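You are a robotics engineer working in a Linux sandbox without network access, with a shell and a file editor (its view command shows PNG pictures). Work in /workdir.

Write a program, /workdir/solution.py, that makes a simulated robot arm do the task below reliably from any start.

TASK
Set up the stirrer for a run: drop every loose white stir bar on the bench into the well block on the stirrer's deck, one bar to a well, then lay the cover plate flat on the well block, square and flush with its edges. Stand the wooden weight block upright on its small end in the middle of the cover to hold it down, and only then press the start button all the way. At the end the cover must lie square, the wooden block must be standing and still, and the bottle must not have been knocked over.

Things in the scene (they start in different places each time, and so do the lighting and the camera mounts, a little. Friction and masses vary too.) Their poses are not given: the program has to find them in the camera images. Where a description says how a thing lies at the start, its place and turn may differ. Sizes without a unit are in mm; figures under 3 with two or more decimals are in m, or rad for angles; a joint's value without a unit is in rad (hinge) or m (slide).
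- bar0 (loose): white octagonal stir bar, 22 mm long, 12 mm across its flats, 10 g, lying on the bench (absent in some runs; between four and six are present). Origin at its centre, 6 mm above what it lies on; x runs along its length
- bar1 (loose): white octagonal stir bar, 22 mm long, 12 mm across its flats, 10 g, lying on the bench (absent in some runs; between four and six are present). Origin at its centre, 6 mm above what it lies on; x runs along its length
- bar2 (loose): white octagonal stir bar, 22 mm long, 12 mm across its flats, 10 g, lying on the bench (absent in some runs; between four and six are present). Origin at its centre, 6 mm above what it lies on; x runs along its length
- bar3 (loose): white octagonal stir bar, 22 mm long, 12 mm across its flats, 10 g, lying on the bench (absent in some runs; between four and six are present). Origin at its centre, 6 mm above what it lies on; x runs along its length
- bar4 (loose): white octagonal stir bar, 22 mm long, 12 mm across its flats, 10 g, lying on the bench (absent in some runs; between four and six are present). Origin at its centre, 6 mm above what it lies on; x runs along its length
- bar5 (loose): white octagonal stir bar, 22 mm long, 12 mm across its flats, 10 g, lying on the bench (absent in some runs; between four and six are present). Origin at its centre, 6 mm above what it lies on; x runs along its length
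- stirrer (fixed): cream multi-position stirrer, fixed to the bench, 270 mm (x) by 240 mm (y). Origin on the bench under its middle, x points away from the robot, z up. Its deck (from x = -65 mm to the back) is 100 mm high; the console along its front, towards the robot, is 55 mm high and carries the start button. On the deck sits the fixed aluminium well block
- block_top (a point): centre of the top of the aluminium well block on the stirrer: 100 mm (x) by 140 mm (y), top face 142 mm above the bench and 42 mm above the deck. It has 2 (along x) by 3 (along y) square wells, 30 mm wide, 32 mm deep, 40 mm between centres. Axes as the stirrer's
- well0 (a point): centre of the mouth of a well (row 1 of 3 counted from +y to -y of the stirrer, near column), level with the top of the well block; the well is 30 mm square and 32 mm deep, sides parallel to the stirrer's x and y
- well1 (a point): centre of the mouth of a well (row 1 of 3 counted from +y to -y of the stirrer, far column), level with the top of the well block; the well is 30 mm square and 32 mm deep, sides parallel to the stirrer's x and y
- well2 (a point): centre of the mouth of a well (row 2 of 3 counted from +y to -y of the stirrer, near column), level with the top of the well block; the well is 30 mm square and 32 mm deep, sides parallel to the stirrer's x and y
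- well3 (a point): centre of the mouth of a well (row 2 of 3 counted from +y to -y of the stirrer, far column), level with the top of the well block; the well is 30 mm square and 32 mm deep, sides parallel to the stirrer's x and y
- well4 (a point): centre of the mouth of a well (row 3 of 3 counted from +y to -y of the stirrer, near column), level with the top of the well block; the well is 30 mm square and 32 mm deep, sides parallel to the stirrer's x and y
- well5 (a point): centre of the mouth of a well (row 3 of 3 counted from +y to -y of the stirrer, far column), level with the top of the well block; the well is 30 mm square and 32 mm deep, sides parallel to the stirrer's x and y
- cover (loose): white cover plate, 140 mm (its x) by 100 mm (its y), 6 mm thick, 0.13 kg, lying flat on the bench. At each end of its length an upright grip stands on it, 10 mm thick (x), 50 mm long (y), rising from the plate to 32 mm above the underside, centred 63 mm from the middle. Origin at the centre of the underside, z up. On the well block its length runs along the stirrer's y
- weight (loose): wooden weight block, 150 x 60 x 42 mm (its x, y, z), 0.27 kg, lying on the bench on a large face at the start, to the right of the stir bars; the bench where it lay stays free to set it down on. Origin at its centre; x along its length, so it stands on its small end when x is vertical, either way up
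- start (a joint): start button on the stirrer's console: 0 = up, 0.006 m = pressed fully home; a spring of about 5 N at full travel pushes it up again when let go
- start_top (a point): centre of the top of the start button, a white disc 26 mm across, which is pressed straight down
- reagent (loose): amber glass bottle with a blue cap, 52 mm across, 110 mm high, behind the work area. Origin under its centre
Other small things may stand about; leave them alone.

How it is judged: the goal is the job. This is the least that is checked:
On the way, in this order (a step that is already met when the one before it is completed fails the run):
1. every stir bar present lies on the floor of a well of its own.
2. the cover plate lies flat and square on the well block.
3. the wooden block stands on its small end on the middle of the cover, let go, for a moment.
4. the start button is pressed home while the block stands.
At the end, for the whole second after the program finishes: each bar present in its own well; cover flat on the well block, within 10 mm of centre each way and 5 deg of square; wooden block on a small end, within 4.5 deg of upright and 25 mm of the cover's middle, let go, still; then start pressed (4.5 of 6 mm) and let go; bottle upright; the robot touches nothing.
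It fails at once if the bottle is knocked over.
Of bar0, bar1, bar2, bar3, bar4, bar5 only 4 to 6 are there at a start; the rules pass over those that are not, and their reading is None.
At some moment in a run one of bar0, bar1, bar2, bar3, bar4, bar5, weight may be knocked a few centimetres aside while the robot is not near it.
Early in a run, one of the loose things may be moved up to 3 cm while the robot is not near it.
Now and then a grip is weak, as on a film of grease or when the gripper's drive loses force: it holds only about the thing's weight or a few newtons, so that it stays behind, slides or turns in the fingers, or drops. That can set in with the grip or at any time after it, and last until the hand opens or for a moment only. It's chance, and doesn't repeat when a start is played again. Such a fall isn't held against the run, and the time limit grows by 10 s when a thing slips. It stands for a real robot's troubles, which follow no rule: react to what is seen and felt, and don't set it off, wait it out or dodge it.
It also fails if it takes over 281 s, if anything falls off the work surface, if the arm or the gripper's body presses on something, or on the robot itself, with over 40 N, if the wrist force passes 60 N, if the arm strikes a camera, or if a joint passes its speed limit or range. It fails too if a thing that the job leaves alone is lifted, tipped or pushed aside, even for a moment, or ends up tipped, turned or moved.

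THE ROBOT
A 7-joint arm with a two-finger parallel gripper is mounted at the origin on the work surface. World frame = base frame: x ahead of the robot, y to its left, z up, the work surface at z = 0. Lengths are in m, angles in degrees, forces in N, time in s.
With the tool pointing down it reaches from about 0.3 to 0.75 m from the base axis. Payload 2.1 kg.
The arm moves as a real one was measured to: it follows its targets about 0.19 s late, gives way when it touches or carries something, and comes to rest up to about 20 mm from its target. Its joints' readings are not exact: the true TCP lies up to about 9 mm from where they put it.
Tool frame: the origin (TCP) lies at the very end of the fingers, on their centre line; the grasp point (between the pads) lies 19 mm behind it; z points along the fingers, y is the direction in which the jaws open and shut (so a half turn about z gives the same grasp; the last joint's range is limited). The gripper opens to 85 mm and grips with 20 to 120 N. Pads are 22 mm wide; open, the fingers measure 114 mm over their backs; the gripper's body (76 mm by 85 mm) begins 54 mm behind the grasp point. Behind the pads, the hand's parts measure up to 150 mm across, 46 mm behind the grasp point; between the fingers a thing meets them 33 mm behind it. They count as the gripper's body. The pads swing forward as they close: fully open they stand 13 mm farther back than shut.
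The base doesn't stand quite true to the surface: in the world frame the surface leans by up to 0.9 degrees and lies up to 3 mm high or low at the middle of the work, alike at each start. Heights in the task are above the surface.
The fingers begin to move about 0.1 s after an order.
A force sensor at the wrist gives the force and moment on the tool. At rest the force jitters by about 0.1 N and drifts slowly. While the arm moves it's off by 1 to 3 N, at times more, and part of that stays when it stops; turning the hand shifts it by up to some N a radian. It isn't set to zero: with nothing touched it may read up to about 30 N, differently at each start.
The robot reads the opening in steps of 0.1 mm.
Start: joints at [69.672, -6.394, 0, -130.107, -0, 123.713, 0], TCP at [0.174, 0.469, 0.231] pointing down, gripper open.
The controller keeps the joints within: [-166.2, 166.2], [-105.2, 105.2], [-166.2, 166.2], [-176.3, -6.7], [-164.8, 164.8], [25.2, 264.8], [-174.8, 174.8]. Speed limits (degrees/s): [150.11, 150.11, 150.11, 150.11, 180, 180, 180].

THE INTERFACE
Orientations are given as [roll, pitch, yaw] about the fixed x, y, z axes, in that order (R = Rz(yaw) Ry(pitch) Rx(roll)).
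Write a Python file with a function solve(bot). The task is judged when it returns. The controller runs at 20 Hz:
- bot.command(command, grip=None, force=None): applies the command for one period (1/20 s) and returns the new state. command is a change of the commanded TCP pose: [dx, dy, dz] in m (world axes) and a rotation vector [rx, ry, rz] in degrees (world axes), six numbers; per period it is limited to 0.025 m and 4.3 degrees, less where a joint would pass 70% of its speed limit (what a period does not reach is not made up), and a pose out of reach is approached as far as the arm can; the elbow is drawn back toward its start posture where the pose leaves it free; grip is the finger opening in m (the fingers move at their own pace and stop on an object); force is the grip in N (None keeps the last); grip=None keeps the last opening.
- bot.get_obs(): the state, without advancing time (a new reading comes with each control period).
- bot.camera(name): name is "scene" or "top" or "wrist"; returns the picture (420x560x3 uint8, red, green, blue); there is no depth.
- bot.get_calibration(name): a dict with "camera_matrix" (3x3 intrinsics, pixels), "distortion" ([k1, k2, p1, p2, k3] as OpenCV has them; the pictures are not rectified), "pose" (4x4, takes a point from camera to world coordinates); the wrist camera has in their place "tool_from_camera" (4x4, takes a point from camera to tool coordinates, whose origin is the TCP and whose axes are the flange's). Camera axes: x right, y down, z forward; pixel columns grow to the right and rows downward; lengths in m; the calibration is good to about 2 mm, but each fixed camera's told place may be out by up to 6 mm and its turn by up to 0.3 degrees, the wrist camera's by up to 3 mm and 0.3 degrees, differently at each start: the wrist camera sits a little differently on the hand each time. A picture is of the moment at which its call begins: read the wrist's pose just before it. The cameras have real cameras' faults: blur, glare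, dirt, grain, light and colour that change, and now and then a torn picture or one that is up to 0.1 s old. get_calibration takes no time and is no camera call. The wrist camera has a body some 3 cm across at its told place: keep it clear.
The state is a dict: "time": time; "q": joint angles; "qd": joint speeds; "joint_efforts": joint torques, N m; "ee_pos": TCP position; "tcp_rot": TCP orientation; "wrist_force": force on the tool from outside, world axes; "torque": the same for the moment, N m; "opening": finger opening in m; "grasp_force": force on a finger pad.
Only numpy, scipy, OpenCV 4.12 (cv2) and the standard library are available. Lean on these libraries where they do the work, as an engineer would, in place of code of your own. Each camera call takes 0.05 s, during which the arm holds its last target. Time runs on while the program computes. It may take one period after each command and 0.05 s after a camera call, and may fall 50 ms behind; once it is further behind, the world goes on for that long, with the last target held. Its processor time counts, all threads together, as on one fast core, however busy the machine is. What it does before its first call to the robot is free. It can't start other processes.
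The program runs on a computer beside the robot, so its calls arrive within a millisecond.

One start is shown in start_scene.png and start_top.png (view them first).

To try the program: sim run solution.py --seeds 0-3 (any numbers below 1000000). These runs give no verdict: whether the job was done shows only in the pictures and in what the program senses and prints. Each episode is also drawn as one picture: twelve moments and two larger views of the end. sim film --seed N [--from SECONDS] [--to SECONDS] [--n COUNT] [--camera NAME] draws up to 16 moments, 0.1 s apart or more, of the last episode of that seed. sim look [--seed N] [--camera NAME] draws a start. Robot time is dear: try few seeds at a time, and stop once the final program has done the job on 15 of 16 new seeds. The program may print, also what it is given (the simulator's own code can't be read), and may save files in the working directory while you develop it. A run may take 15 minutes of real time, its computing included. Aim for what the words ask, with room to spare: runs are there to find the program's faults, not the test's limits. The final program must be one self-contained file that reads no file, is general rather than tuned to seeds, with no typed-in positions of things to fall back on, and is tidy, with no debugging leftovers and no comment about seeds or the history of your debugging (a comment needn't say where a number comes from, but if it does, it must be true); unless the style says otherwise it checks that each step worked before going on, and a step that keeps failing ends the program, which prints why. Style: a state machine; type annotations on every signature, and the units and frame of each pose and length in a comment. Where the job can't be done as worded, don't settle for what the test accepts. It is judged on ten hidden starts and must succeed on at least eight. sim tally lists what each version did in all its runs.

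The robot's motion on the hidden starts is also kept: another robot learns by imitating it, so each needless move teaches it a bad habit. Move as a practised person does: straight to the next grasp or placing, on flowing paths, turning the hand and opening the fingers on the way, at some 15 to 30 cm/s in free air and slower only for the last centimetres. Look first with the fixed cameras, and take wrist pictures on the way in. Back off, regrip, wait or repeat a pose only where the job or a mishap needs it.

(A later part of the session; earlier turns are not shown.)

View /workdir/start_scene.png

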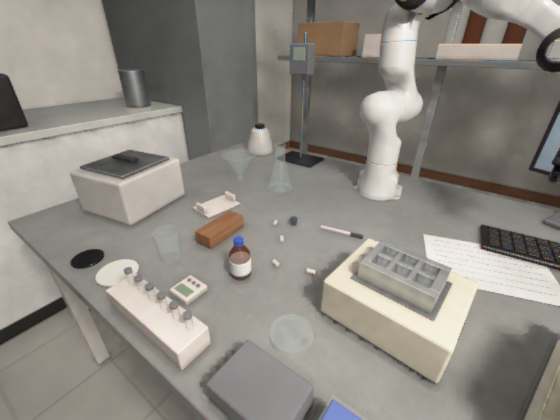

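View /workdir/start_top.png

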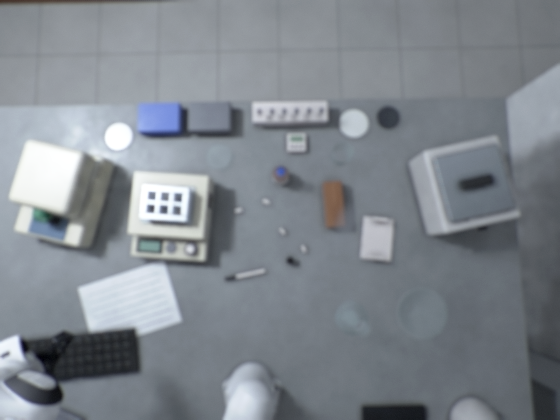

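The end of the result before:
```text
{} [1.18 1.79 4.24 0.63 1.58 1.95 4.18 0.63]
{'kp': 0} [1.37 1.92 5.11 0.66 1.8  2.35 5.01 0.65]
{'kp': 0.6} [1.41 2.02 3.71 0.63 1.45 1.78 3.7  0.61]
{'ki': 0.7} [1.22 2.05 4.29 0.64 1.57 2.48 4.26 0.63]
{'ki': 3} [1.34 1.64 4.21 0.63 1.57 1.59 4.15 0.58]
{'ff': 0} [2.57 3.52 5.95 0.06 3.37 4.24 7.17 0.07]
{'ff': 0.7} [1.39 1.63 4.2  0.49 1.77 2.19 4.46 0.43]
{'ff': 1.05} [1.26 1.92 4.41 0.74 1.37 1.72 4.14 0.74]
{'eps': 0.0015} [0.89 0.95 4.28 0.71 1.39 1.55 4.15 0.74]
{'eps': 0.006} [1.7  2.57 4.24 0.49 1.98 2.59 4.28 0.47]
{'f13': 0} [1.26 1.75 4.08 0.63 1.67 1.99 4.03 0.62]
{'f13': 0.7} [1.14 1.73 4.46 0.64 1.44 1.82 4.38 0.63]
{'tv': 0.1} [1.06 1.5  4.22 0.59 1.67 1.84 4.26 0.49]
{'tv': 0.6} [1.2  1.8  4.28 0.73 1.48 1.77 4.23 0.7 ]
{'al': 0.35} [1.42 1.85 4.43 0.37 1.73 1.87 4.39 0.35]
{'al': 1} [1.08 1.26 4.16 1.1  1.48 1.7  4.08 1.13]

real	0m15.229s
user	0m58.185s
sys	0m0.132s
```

```bash
cd /workdir; cat > vis.py <<'E'
import numpy as np, cv2, pickle, glob, time
from scipy.spatial.transform import Rotation as Ro
np.set_printoptions(suppress=True,linewidth=200,precision=4)
def tcp(o):
    T=np.eye(4);T[:3,:3]=Ro.from_euler('xyz',o['tcp_rot'],degrees=True).as_matrix();T[:3,3]=o['ee_pos'];return T
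def frame(p):
    T=np.eye(4);T[:3,:3]=Ro.from_euler('ZYX',p[3:6],degrees=True).as_matrix();T[:3,3]=p[:3];return T
def app(T,P): return P@T[:3,:3].T+T[:3,3]
class View:
    def __init__(s,im,cal,T): s.im=im;s.K=cal['camera_matrix'];s.d=cal['distortion'];s.T=T;s.Ti=np.linalg.inv(T)
    def proj(s,P):
        c=app(s.Ti,P);z=np.maximum(c[...,2],1e-3);x=c[...,0]/z;y=c[...,1]/z;r=np.minimum(x*x+y*y,2);k1,k2,p1,p2,k3=s.d
        g=1+r*(k1+r*(k2+r*k3))
        return np.stack([s.K[0,0]*(x*g+2*p1*x*y+p2*(r+2*x*x))+s.K[0,2],s.K[1,1]*(y*g+p1*(r+2*y*y)+2*p2*x*y)+s.K[1,2]],-1)
    def ortho(s,F,x0,x1,y0,y1,res):
        X,Y=np.meshgrid(np.arange(x0,x1,res),np.arange(y0,y1,res));uv=s.proj(app(F,np.stack([X,Y,0*X],-1))).astype(np.float32)
        return cv2.remap(s.im,uv,None,cv2.INTER_LINEAR)
def wv(d,p): return View(p[1],d['wrist_cal'],tcp(p[0])@d['wrist_cal']['tool_from_camera'])
def fv(d,n): return View(np.median(d[n],0).astype(np.uint8),d[n+'_cal'],d[n+'_cal']['pose'])
def loadall(pat='p2'): return [pickle.load(open(f,'rb')) for f in sorted(glob.glob(f'data/{pat}_*'))]
def sheet(ims,n,name='a'):
    ims=list(ims)
    while len(ims)%n: ims.append(ims[0]*0)
    cv2.imwrite(f'pics/{name}.png',np.vstack([np.hstack(ims[i:i+n]) for i in range(0,len(ims),n)])[:,:,::-1])
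WELLS=np.array([(x,y) for y in(.04,0,-.04) for x in(-.02,.02)])
def coarse_st(v):
    res=.003;im=v.ortho(frame([0,0,.142,0,0,0]),.25,.85,-.6,.6,res).mean(2).astype(np.float32)
    g=np.arange(-19,20)*res;X,Y=np.meshgrid(g,g);best=[]
    for a in range(-40,41,4):
        c,s=np.cos(np.radians(a)),np.sin(np.radians(a));x=c*X+s*Y;y=-s*X+c*Y
        w=np.any([(abs(x-a_)<.014)&(abs(y-b)<.014) for a_,b in WELLS],0);m=(abs(x)<.044)&(abs(y)<.064)
        t=cv2.GaussianBlur(1-w.astype(np.float32),(0,0),1.2);t=(t-t[m].mean())*m
        r=cv2.matchTemplate(im,t,cv2.TM_CCOEFF_NORMED);_,mx,_,l=cv2.minMaxLoc(r);best.append((mx,.25+(l[0]+19)*res,-.6+(l[1]+19)*res,a))
    return max(best)
E
cat > v1.py <<'E'
from vis import *
ims=[]
for d in loadall():
    t=time.time();b=coarse_st(fv(d,'top'));print(np.array(b),time.time()-t)
    im=wv(d,d['pics'][0]).ortho(frame([b[1],b[2],.142,b[3],0,0]),-.1,.1,-.1,.1,.0005)
    for w in WELLS: cv2.rectangle(im,np.int32((w-.015+.1)*2000),np.int32((w+.015+.1)*2000),(255,0,0))
    ims.append(im)
sheet(ims,4)
E
python3 v1.py
```

View /workdir/pics/a.png

```text
[ 0.7744  0.592   0.258  -4.    ] 0.06593656539916992
[0.8348 0.58   0.279  8.    ] 0.044336557388305664
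[ 0.7587  0.607   0.237  -8.    ] 0.04083895683288574
[0.7716 0.583  0.267  8.    ] 0.03807997703552246
[ 0.815  0.598  0.258 -8.   ] 0.044405460357666016
[ 0.8273  0.604   0.255  -4.    ] 0.04208827018737793
[0.7907 0.613  0.24   8.    ] 0.04565596580505371
[ 0.8622  0.583   0.231  -8.    ] 0.042084455490112305
[  0.8029   0.598    0.228  -12.    ] 0.043141841888427734
[ 0.8253  0.577   0.264  -8.    ] 0.04443550109863281
[0.7519 0.571  0.231  4.    ] 0.046103477478027344
[0.8424 0.601  0.246  8.    ] 0.03876662254333496
[0.8536 0.58   0.267  8.    ] 0.0394442081451416
[ 0.819  0.61   0.264 -4.   ] 0.04663705825805664
[ 0.8267  0.61    0.222  -8.    ] 0.04668879508972168
[ 0.8242  0.586   0.231  -4.    ] 0.04165053367614746
```

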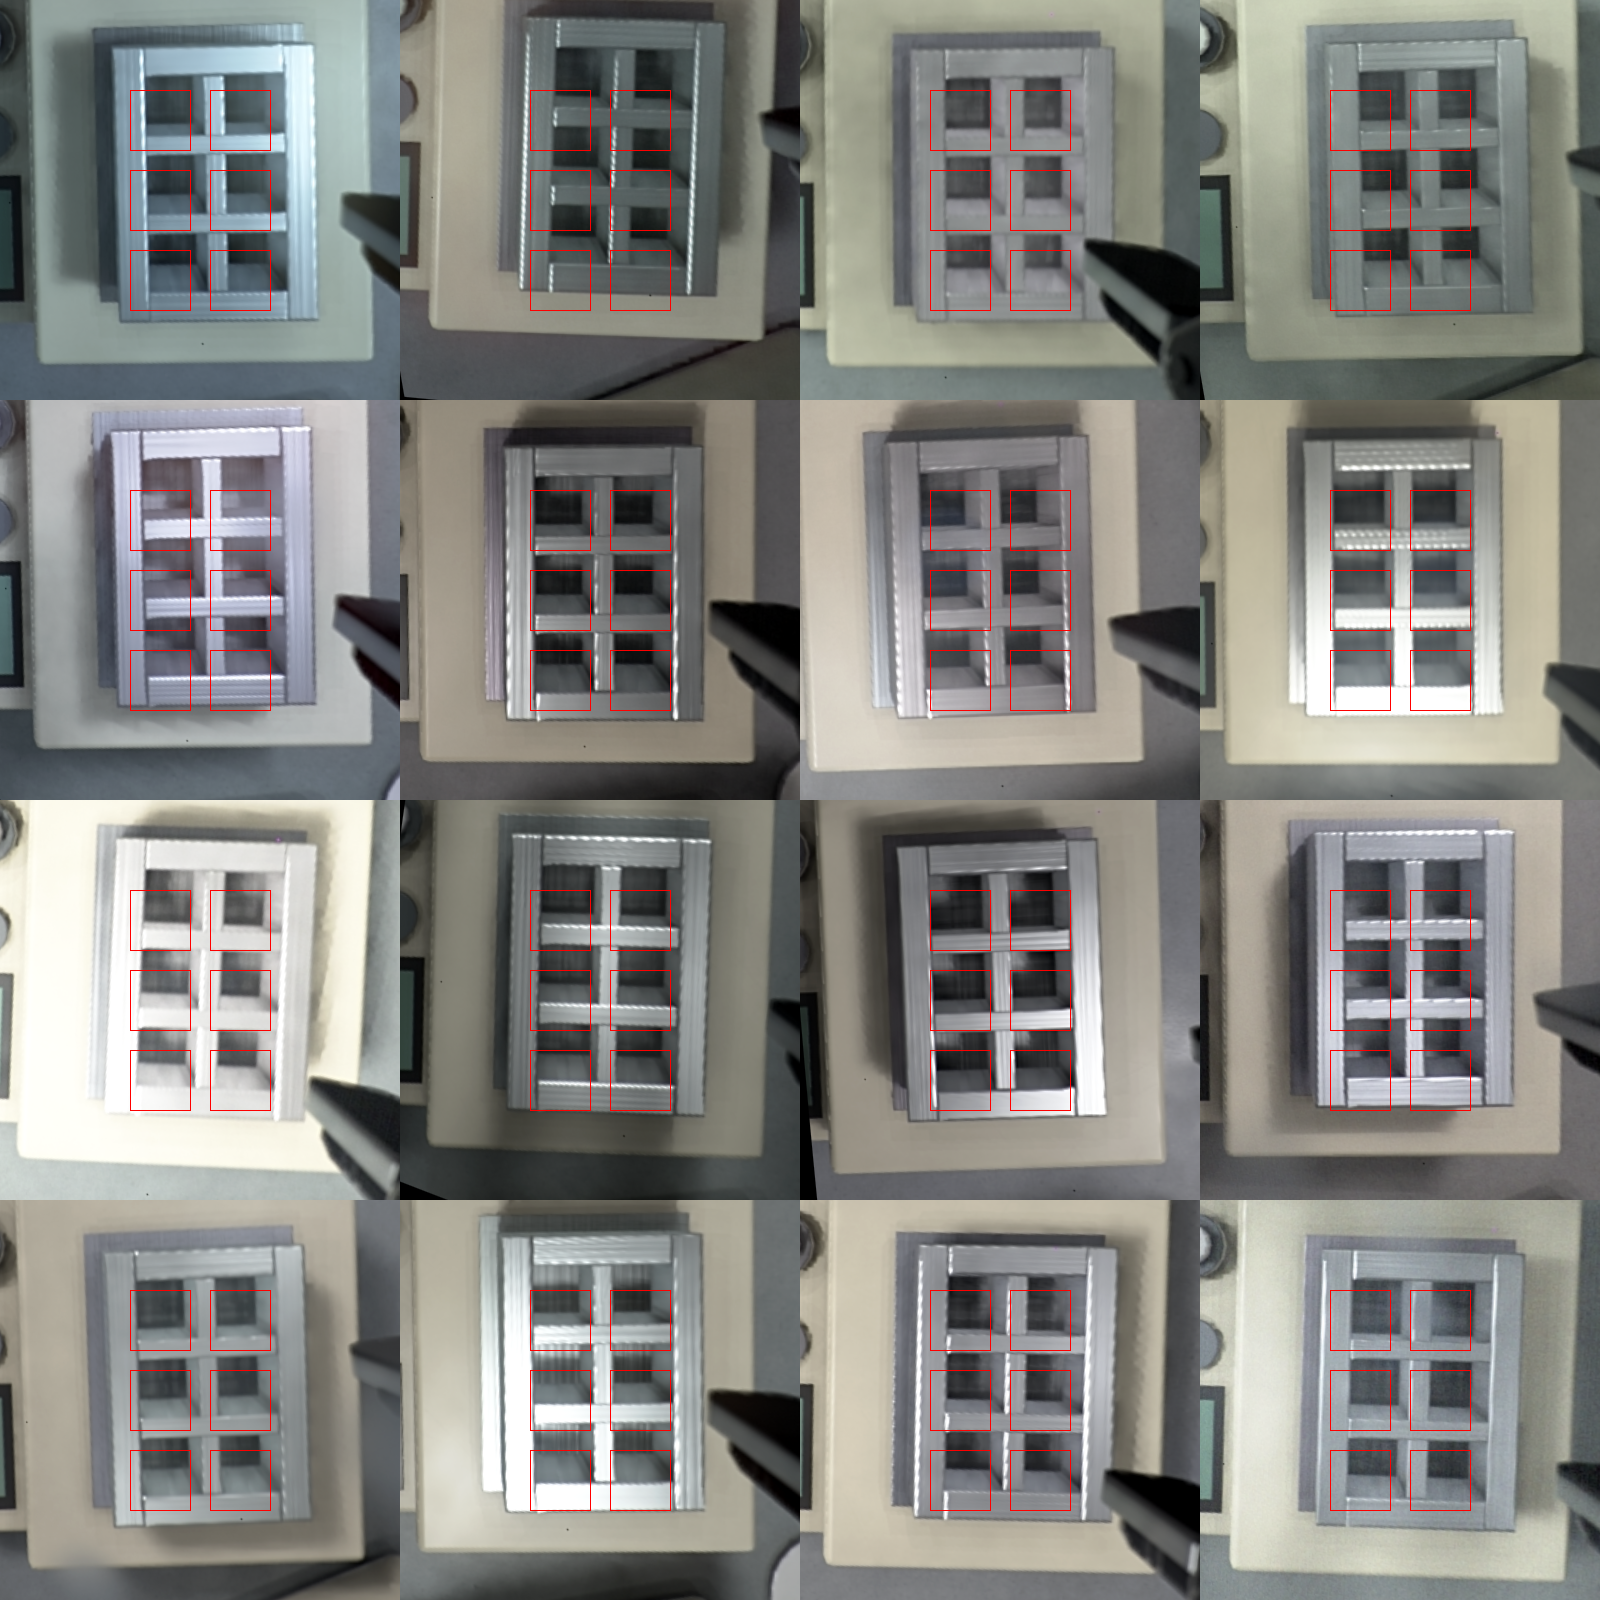

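```bash
cd /workdir; cat > v2.py <<'E'
from vis import *
def retreat(w): return .0572-np.sqrt(.0575**2-(w/2-.0057)**2)
ims=[]
D=loadall()
for d in D[2:3]+D[8:9]+D[13:14]:
  for j in(0,1):
    ps=[p for p in d['mv']+d['pics'] if abs(p[0]['opening']-d['pics'][j][0]['opening'])<.001];w=ps[0][0]['opening'];print(len(ps),w)
    im=np.percentile([p[1] for p in ps],85,axis=0);im=np.uint8((im/255)**.6*255)
    v=View(im,d['wrist_cal'],d['wrist_cal']['tool_from_camera']);k=2.5
    big=cv2.resize(im[230:420,80:430],None,fx=k,fy=k,interpolation=cv2.INTER_CUBIC);z=-retreat(w)
    for s in(-1,1):
        P=np.array([(-.011,s*(w/2+.0067),z-.02),(-.011,s*(w/2+.0067),z),(-.011,s*w/2,z),(.011,s*w/2,z),(.011,s*w/2,z-.0375),(-.011,s*w/2,z-.0375),(-.011,s*w/2,z)])
        cv2.polylines(big,[np.int32((v.proj(P)-[80,230]+.5)*k)],0,(255,0,0))
    ims.append(big)
sheet(ims,2)
E
python3 v2.py
```

View /workdir/pics/a.png

```text
7 0.08537600000000001
15 0.027956
7 0.08537600000000001
15 0.027956
7 0.08537600000000001
15 0.027956
```

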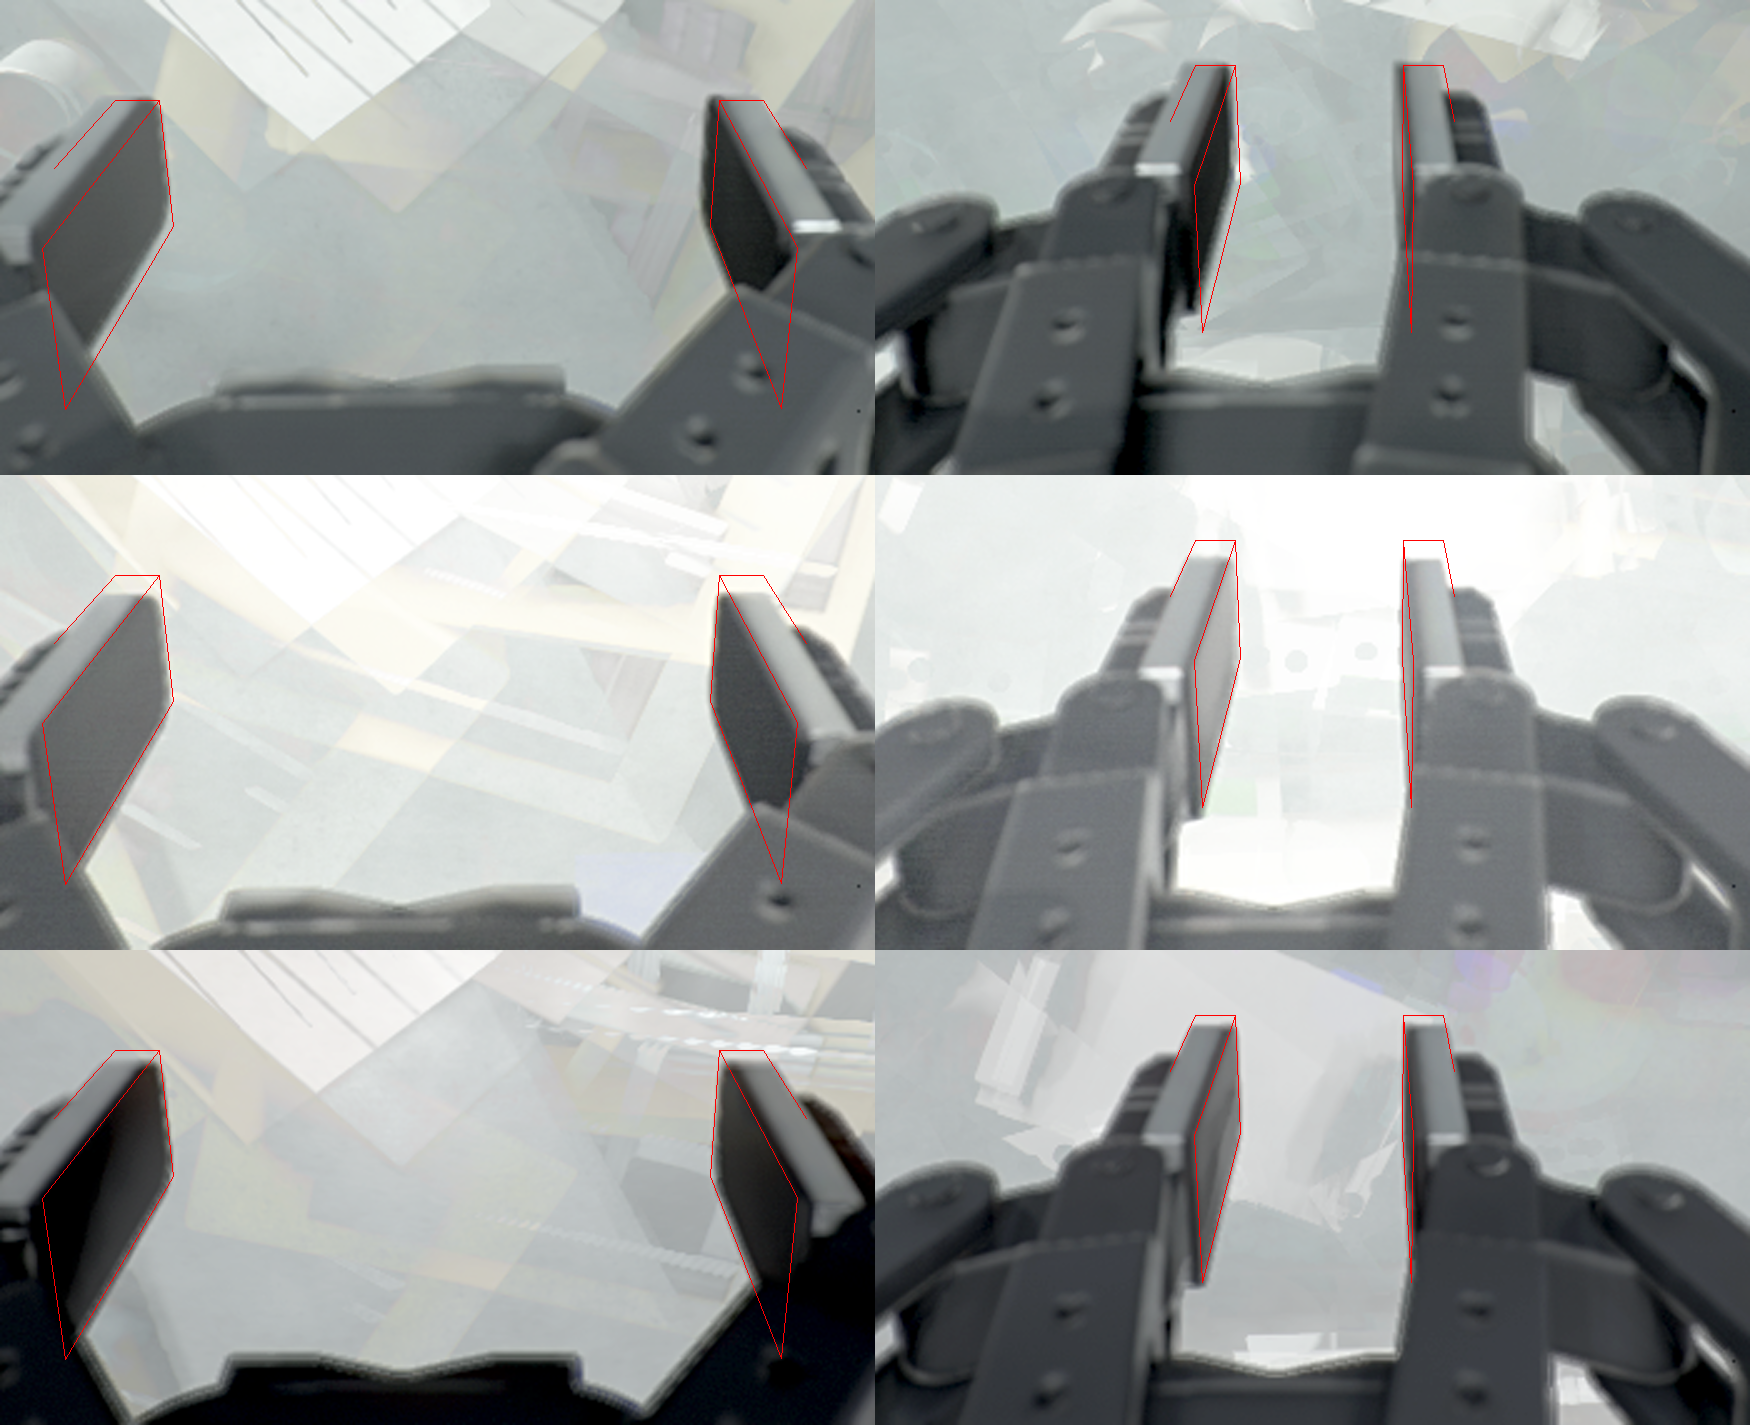

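```bash
cd /workdir; cat >> vis.py <<'E'
from scipy.ndimage import gaussian_filter1d
def retreat(w): return .0572-np.sqrt(.0575**2-(w/2-.0057)**2)
def chain(pts,step,out=None,closed=True):
    """rows: point(3), tangent(3), normal a(3), normal b(3)"""
    pts=np.array(pts,float);rows=[]
    for a,b in zip(pts,np.roll(pts,-1,0)) if closed else zip(pts[:-1],pts[1:]):
        L=np.linalg.norm(b-a);n=max(1,round(L/step));t=(b-a)/L
        for s in(np.arange(n)+.5)/n: rows.append(np.r_[a+s*(b-a),t])
    return np.array(rows)
def rect(cx,cy,hx,hy,z,step): return chain([(cx-hx,cy-hy,z),(cx+hx,cy-hy,z),(cx+hx,cy+hy,z),(cx-hx,cy+hy,z)],step)
def circ(cx,cy,r,z,n=16):
    a=np.arange(n)*2*np.pi/n;return np.c_[cx+r*np.cos(a),cy+r*np.sin(a),z+0*a,-np.sin(a),np.cos(a),0*a]
def gray(v): return cv2.GaussianBlur(np.log(v.im.astype(np.float32).mean(2)+20),(0,0),.8)
def moved(T,d):
    M=T.copy();M[:3,3]+=d[:3];M[:3,:3]=Ro.from_rotvec(d[3:],degrees=True).as_matrix()@T[:3,:3];return M
def profiles(v,ch,E,T,R,sign,g0):
    P=app(T,E[:,:3]);uv=v.proj(P);t=v.proj(P+E[:,3:6]@T[:3,:3].T*.001)-uv;t/=np.linalg.norm(t,axis=1,keepdims=True)+1e-9;n=np.c_[-t[:,1],t[:,0]]
    ok=(uv>3).all(1)&(uv<[556,416]).all(1)
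    if getattr(v,'hidden',None) is not None: ok&=v.hidden[np.clip(uv[:,1],0,419).astype(int),np.clip(uv[:,0],0,559).astype(int)]==0
    P,uv,t,n=P[ok],uv[ok],t[ok],n[ok]
    if not len(P): return np.zeros((0,2*R+1)),np.zeros((0,6))
    s=np.arange(-R-1,R+2);G=uv[:,None]+s[None,:,None]*n[:,None]
    I=sum(cv2.remap(ch,(G+k*t[:,None]).astype(np.float32),None,cv2.INTER_LINEAR,borderMode=cv2.BORDER_REPLICATE) for k in(-2,0,2))/3
    g=(I[:,2:]-I[:,:-2])/2;g=np.maximum(g*sign,0) if sign else abs(g);g=g/(g+g0)
    g[:,1:-1]*=np.where((g[:,1:-1]>=g[:,2:])&(g[:,1:-1]>=g[:,:-2]),1,.5)
    grad=np.stack([((v.proj(P+e*1e-4)-uv)*n).sum(1)/1e-4 for e in np.eye(3)],1)
    return g,np.c_[grad,np.cross(P-T[:3,3],grad)*np.pi/180]
def fit(parts,T,search,sigma,g0=.03):
    """parts: (view, channel, edges or fn, sign)"""
    search=np.array(search,float);sigma=np.array(sigma,float)
    def meas(T,R):
        r=[profiles(v,ch,E(app(np.linalg.inv(T),v.T[:3,3])) if callable(E) else E,T,R,sg,g0) for v,ch,E,sg in parts]
        return np.vstack([a for a,_ in r]),np.vstack([b for _,b in r])
    if search.any():
      for k in(1,.3):
        _,J=meas(T,1)
        if len(J)<10: return T,0.
        reach=np.percentile(abs(J)*search*k,90,axis=0);R=int(min(np.linalg.norm(reach)+4,90));g,J=meas(T,R)
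        step=max(reach.max()/7,1);g=gaussian_filter1d(g,step*.6,axis=1)
        ax=[np.linspace(-s*k,s*k,2*int(np.ceil(r/step))+1) if s else [0] for s,r in zip(search,reach)]
        Dl=np.stack(np.meshgrid(*ax),-1).reshape(-1,6)
        idx=np.clip(np.rint(Dl@J.T)+R,0,2*R).astype(int);T=moved(T,Dl[g[np.arange(len(g)),idx].sum(1).argmax()])
    tot=np.zeros(6);s=np.arange(-8,9)
    for ws in((3,3,2.5,2),(2,1.5,1.5,1.2,1.2)):
        g,J=meas(T,8);d=np.zeros(6)
        if len(J)<10: return T,0.
        for w in ws:
          for _ in range(2):
            W=g**2*np.exp(-.5*((s-(J@d)[:,None])/w)**2);m=W.sum(1)+1e-9;off=(W*s).sum(1)/m;m=m/(m+.15)
            A=J*sigma;x=np.linalg.solve(A.T@(A*m[:,None])+4*np.eye(6),A.T@(m*off)-4*tot/np.maximum(sigma,1e-9));d=x*sigma
        T=moved(T,d);tot+=d
    g,_=meas(T,2)
    return T,float((g[:,1:4].max(1)>.25).mean()) if len(g) else 0.
def pads(w):
    z=-retreat(w);out=[]
    for s in(-1,1):
        P=[(-.011,s*(w/2+.0067),z-.006),(-.011,s*(w/2+.0067),z),(-.011,s*w/2,z),(.011,s*w/2,z),(.011,s*w/2,z-.02)]
        out.append(chain(P[::s],.0015,closed=False))
    return np.vstack(out)
def handeye(d,ps):
    w=ps[0][0]['opening'];v=View(np.max([p[1] for p in ps],0),d['wrist_cal'],d['wrist_cal']['tool_from_camera'])
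    T,q=fit([(v,gray(v),pads(w),-1)],np.eye(4),[.004,.004,.004,0,0,0],[.002,.002,.002,0,0,0],g0=.1)
    return -T[:3,3],q
def pose(T): return np.r_[T[:3,3]*1000,Ro.from_matrix(T[:3,:3]).as_euler('ZYX',degrees=True)].round(1)
def draw(v,E,T,im=None,c=(255,0,0)):
    im=v.im.copy() if im is None else im
    if callable(E):E=E(app(np.linalg.inv(T),v.T[:3,3]))
    for u in v.proj(app(T,E[:,:3])): cv2.circle(im,np.int32(np.round(u)),1,c,-1)
    return im
BLOCK=np.vstack([rect(x,y,.015,.015,0,.008) for x,y in WELLS]+[rect(0,0,.05,.07,0,.008)])
E
cat > v3.py <<'E'
from vis import *
ims=[];H=[];O={z:[] for z in(-.042,-.087)}
for d in loadall():
    ps=d['mv']+d['pics'];r=[]
    for w in(.0854,.028,.012):
        h,q=handeye(d,[p for p in ps if abs(p[0]['opening']-w)<.001]);r+=[*(h*1000),q]
    H.append(r)
    d['wrist_cal']['tool_from_camera'][:3,3]+=np.array(r[:3])/1000
    b=coarse_st(fv(d,'top'));v=wv(d,d['pics'][0]);t=time.time()
    T,q=fit([(v,gray(v),BLOCK,0)],frame([b[1],b[2],.142,b[3],0,0]),[.022,.022,0,0,0,6],[.01,.01,.005,.5,.5,3])
    print(np.round(r,1),pose(T),round(q,2),round(time.time()-t,3));ims.append(draw(v,BLOCK,T)[:330,200:])
    for z in O: O[z].append(v.ortho(T@frame([0,0,z,0,0,0]),-.2,.15,-.15,.15,.0005))
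print(np.mean(H,0),np.std(H,0))
sheet(ims,4)
sheet([np.uint8(np.median(o,0)) for o in O.values()],2,'b')
E
python3 v3.py
```

View /workdir/pics/a.png

View /workdir/pics/b.png

```text
[ 0.4 -2.1  0.6  0.8 -0.4 -2.1  1.8  1.  -3.  -2.9 -3.1  1. ] [600.2 251.9 139.   -5.2  -0.1  -0.2] 1.0 0.013
[-1.2 -3.1  0.9  0.9 -2.1 -3.4  0.7  1.  -4.5 -4.3 -4.   0.9] [593.2 263.1 137.3   9.7  -0.   -0.1] 1.0 0.013
[ 0.5 -1.  -1.8  0.9  1.2 -1.2  1.6  1.  -0.4 -1.8 -2.3  0.9] [614.5 230.5 139.3  -8.5  -0.1  -0.1] 0.92 0.013
[-2.4 -0.4 -0.7  0.9 -2.3 -0.5  1.4  1.  -3.3 -1.  -0.4  1. ] [597.4 259.2 139.8   6.5  -0.1  -0.1] 0.99 0.012
[ 0.7 -4.1  2.5  0.9  0.6 -3.6  4.   1.  -1.  -4.8  1.7  1. ] [603.6 245.  137.5  -9.2  -0.2  -0.1] 1.0 0.013
[ 2.7 -0.4 -0.8  0.9  2.  -0.5  0.3  1.   2.7 -0.7  2.4  1. ] [608.9 248.1 139.3  -4.1  -0.1  -0.2] 1.0 0.012
[ 0.1  0.   0.8  0.9 -0.9 -0.2  0.8  1.  -1.3 -0.6  0.1  1. ] [611.3 228.4 139.5   6.2  -0.1  -0.1] 1.0 0.013
[-2.5 -0.9 -0.2  0.9 -2.9 -0.9  0.   1.  -3.8 -1.7 -2.1  0.9] [581.3 221.1 138.6  -8.3  -0.1  -0.3] 1.0 0.013
[-1.4 -0.2  1.8  0.9 -1.3 -0.3  4.3  1.  -1.7 -0.6  3.2  1. ] [599.6 217.3 138.6  -9.5  -0.1  -0.2] 0.99 0.013
[ 1.1 -1.6  2.5  0.9  0.3 -1.5  2.5  1.  -0.8 -2.   0.5  1. ] [581.  253.3 136.1  -6.5  -0.1  -0.3] 1.0 0.013
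[ 0.3 -1.3  1.7  0.9  0.2 -1.   3.4  1.  -0.  -1.3  3.8  1. ] [573.3 223.3 137.5   1.9   0.   -0.1] 1.0 0.012
[-1.3 -0.5  0.7  0.9 -1.9 -0.5  1.3  1.  -2.5 -1.   0.7  1. ] [610.3 232.6 137.3   7.8  -0.2  -0.2] 1.0 0.013
[-0.9 -2.5  1.2  0.9 -1.  -2.3  2.2  1.  -2.6 -3.  -1.1  1. ] [585.3 264.5 135.6   5.9   0.1  -0.3] 0.99 0.023
[ 0.   0.3  2.   0.9 -0.3  0.4  2.9  1.   0.   0.1  4.2  1. ] [610.8 250.5 138.8  -4.3  -0.   -0.2] 1.0 0.014
[-1.7 -3.  -0.4  0.9 -2.3 -3.1 -0.3  1.  -5.  -4.1 -6.   0.9] [615.5 215.9 138.5  -6.8  -0.1  -0.1] 0.99 0.013
[-0.2 -0.2  2.4  0.9 -0.5 -0.3  3.4  0.9 -2.8 -1.1 -1.6  0.9] [594.9 225.7 138.2  -2.3  -0.1  -0. ] 1.0 0.013
[-0.3565 -1.3199  0.8241  0.908  -0.7225 -1.3278  1.8903  0.9931 -1.8844 -1.9256 -0.2494  0.9748] [1.3295 1.248  1.2681 0.0294 1.3244 1.1929 1.3767 0.0177 1.8914 1.4154 2.7973 0.0296]
```

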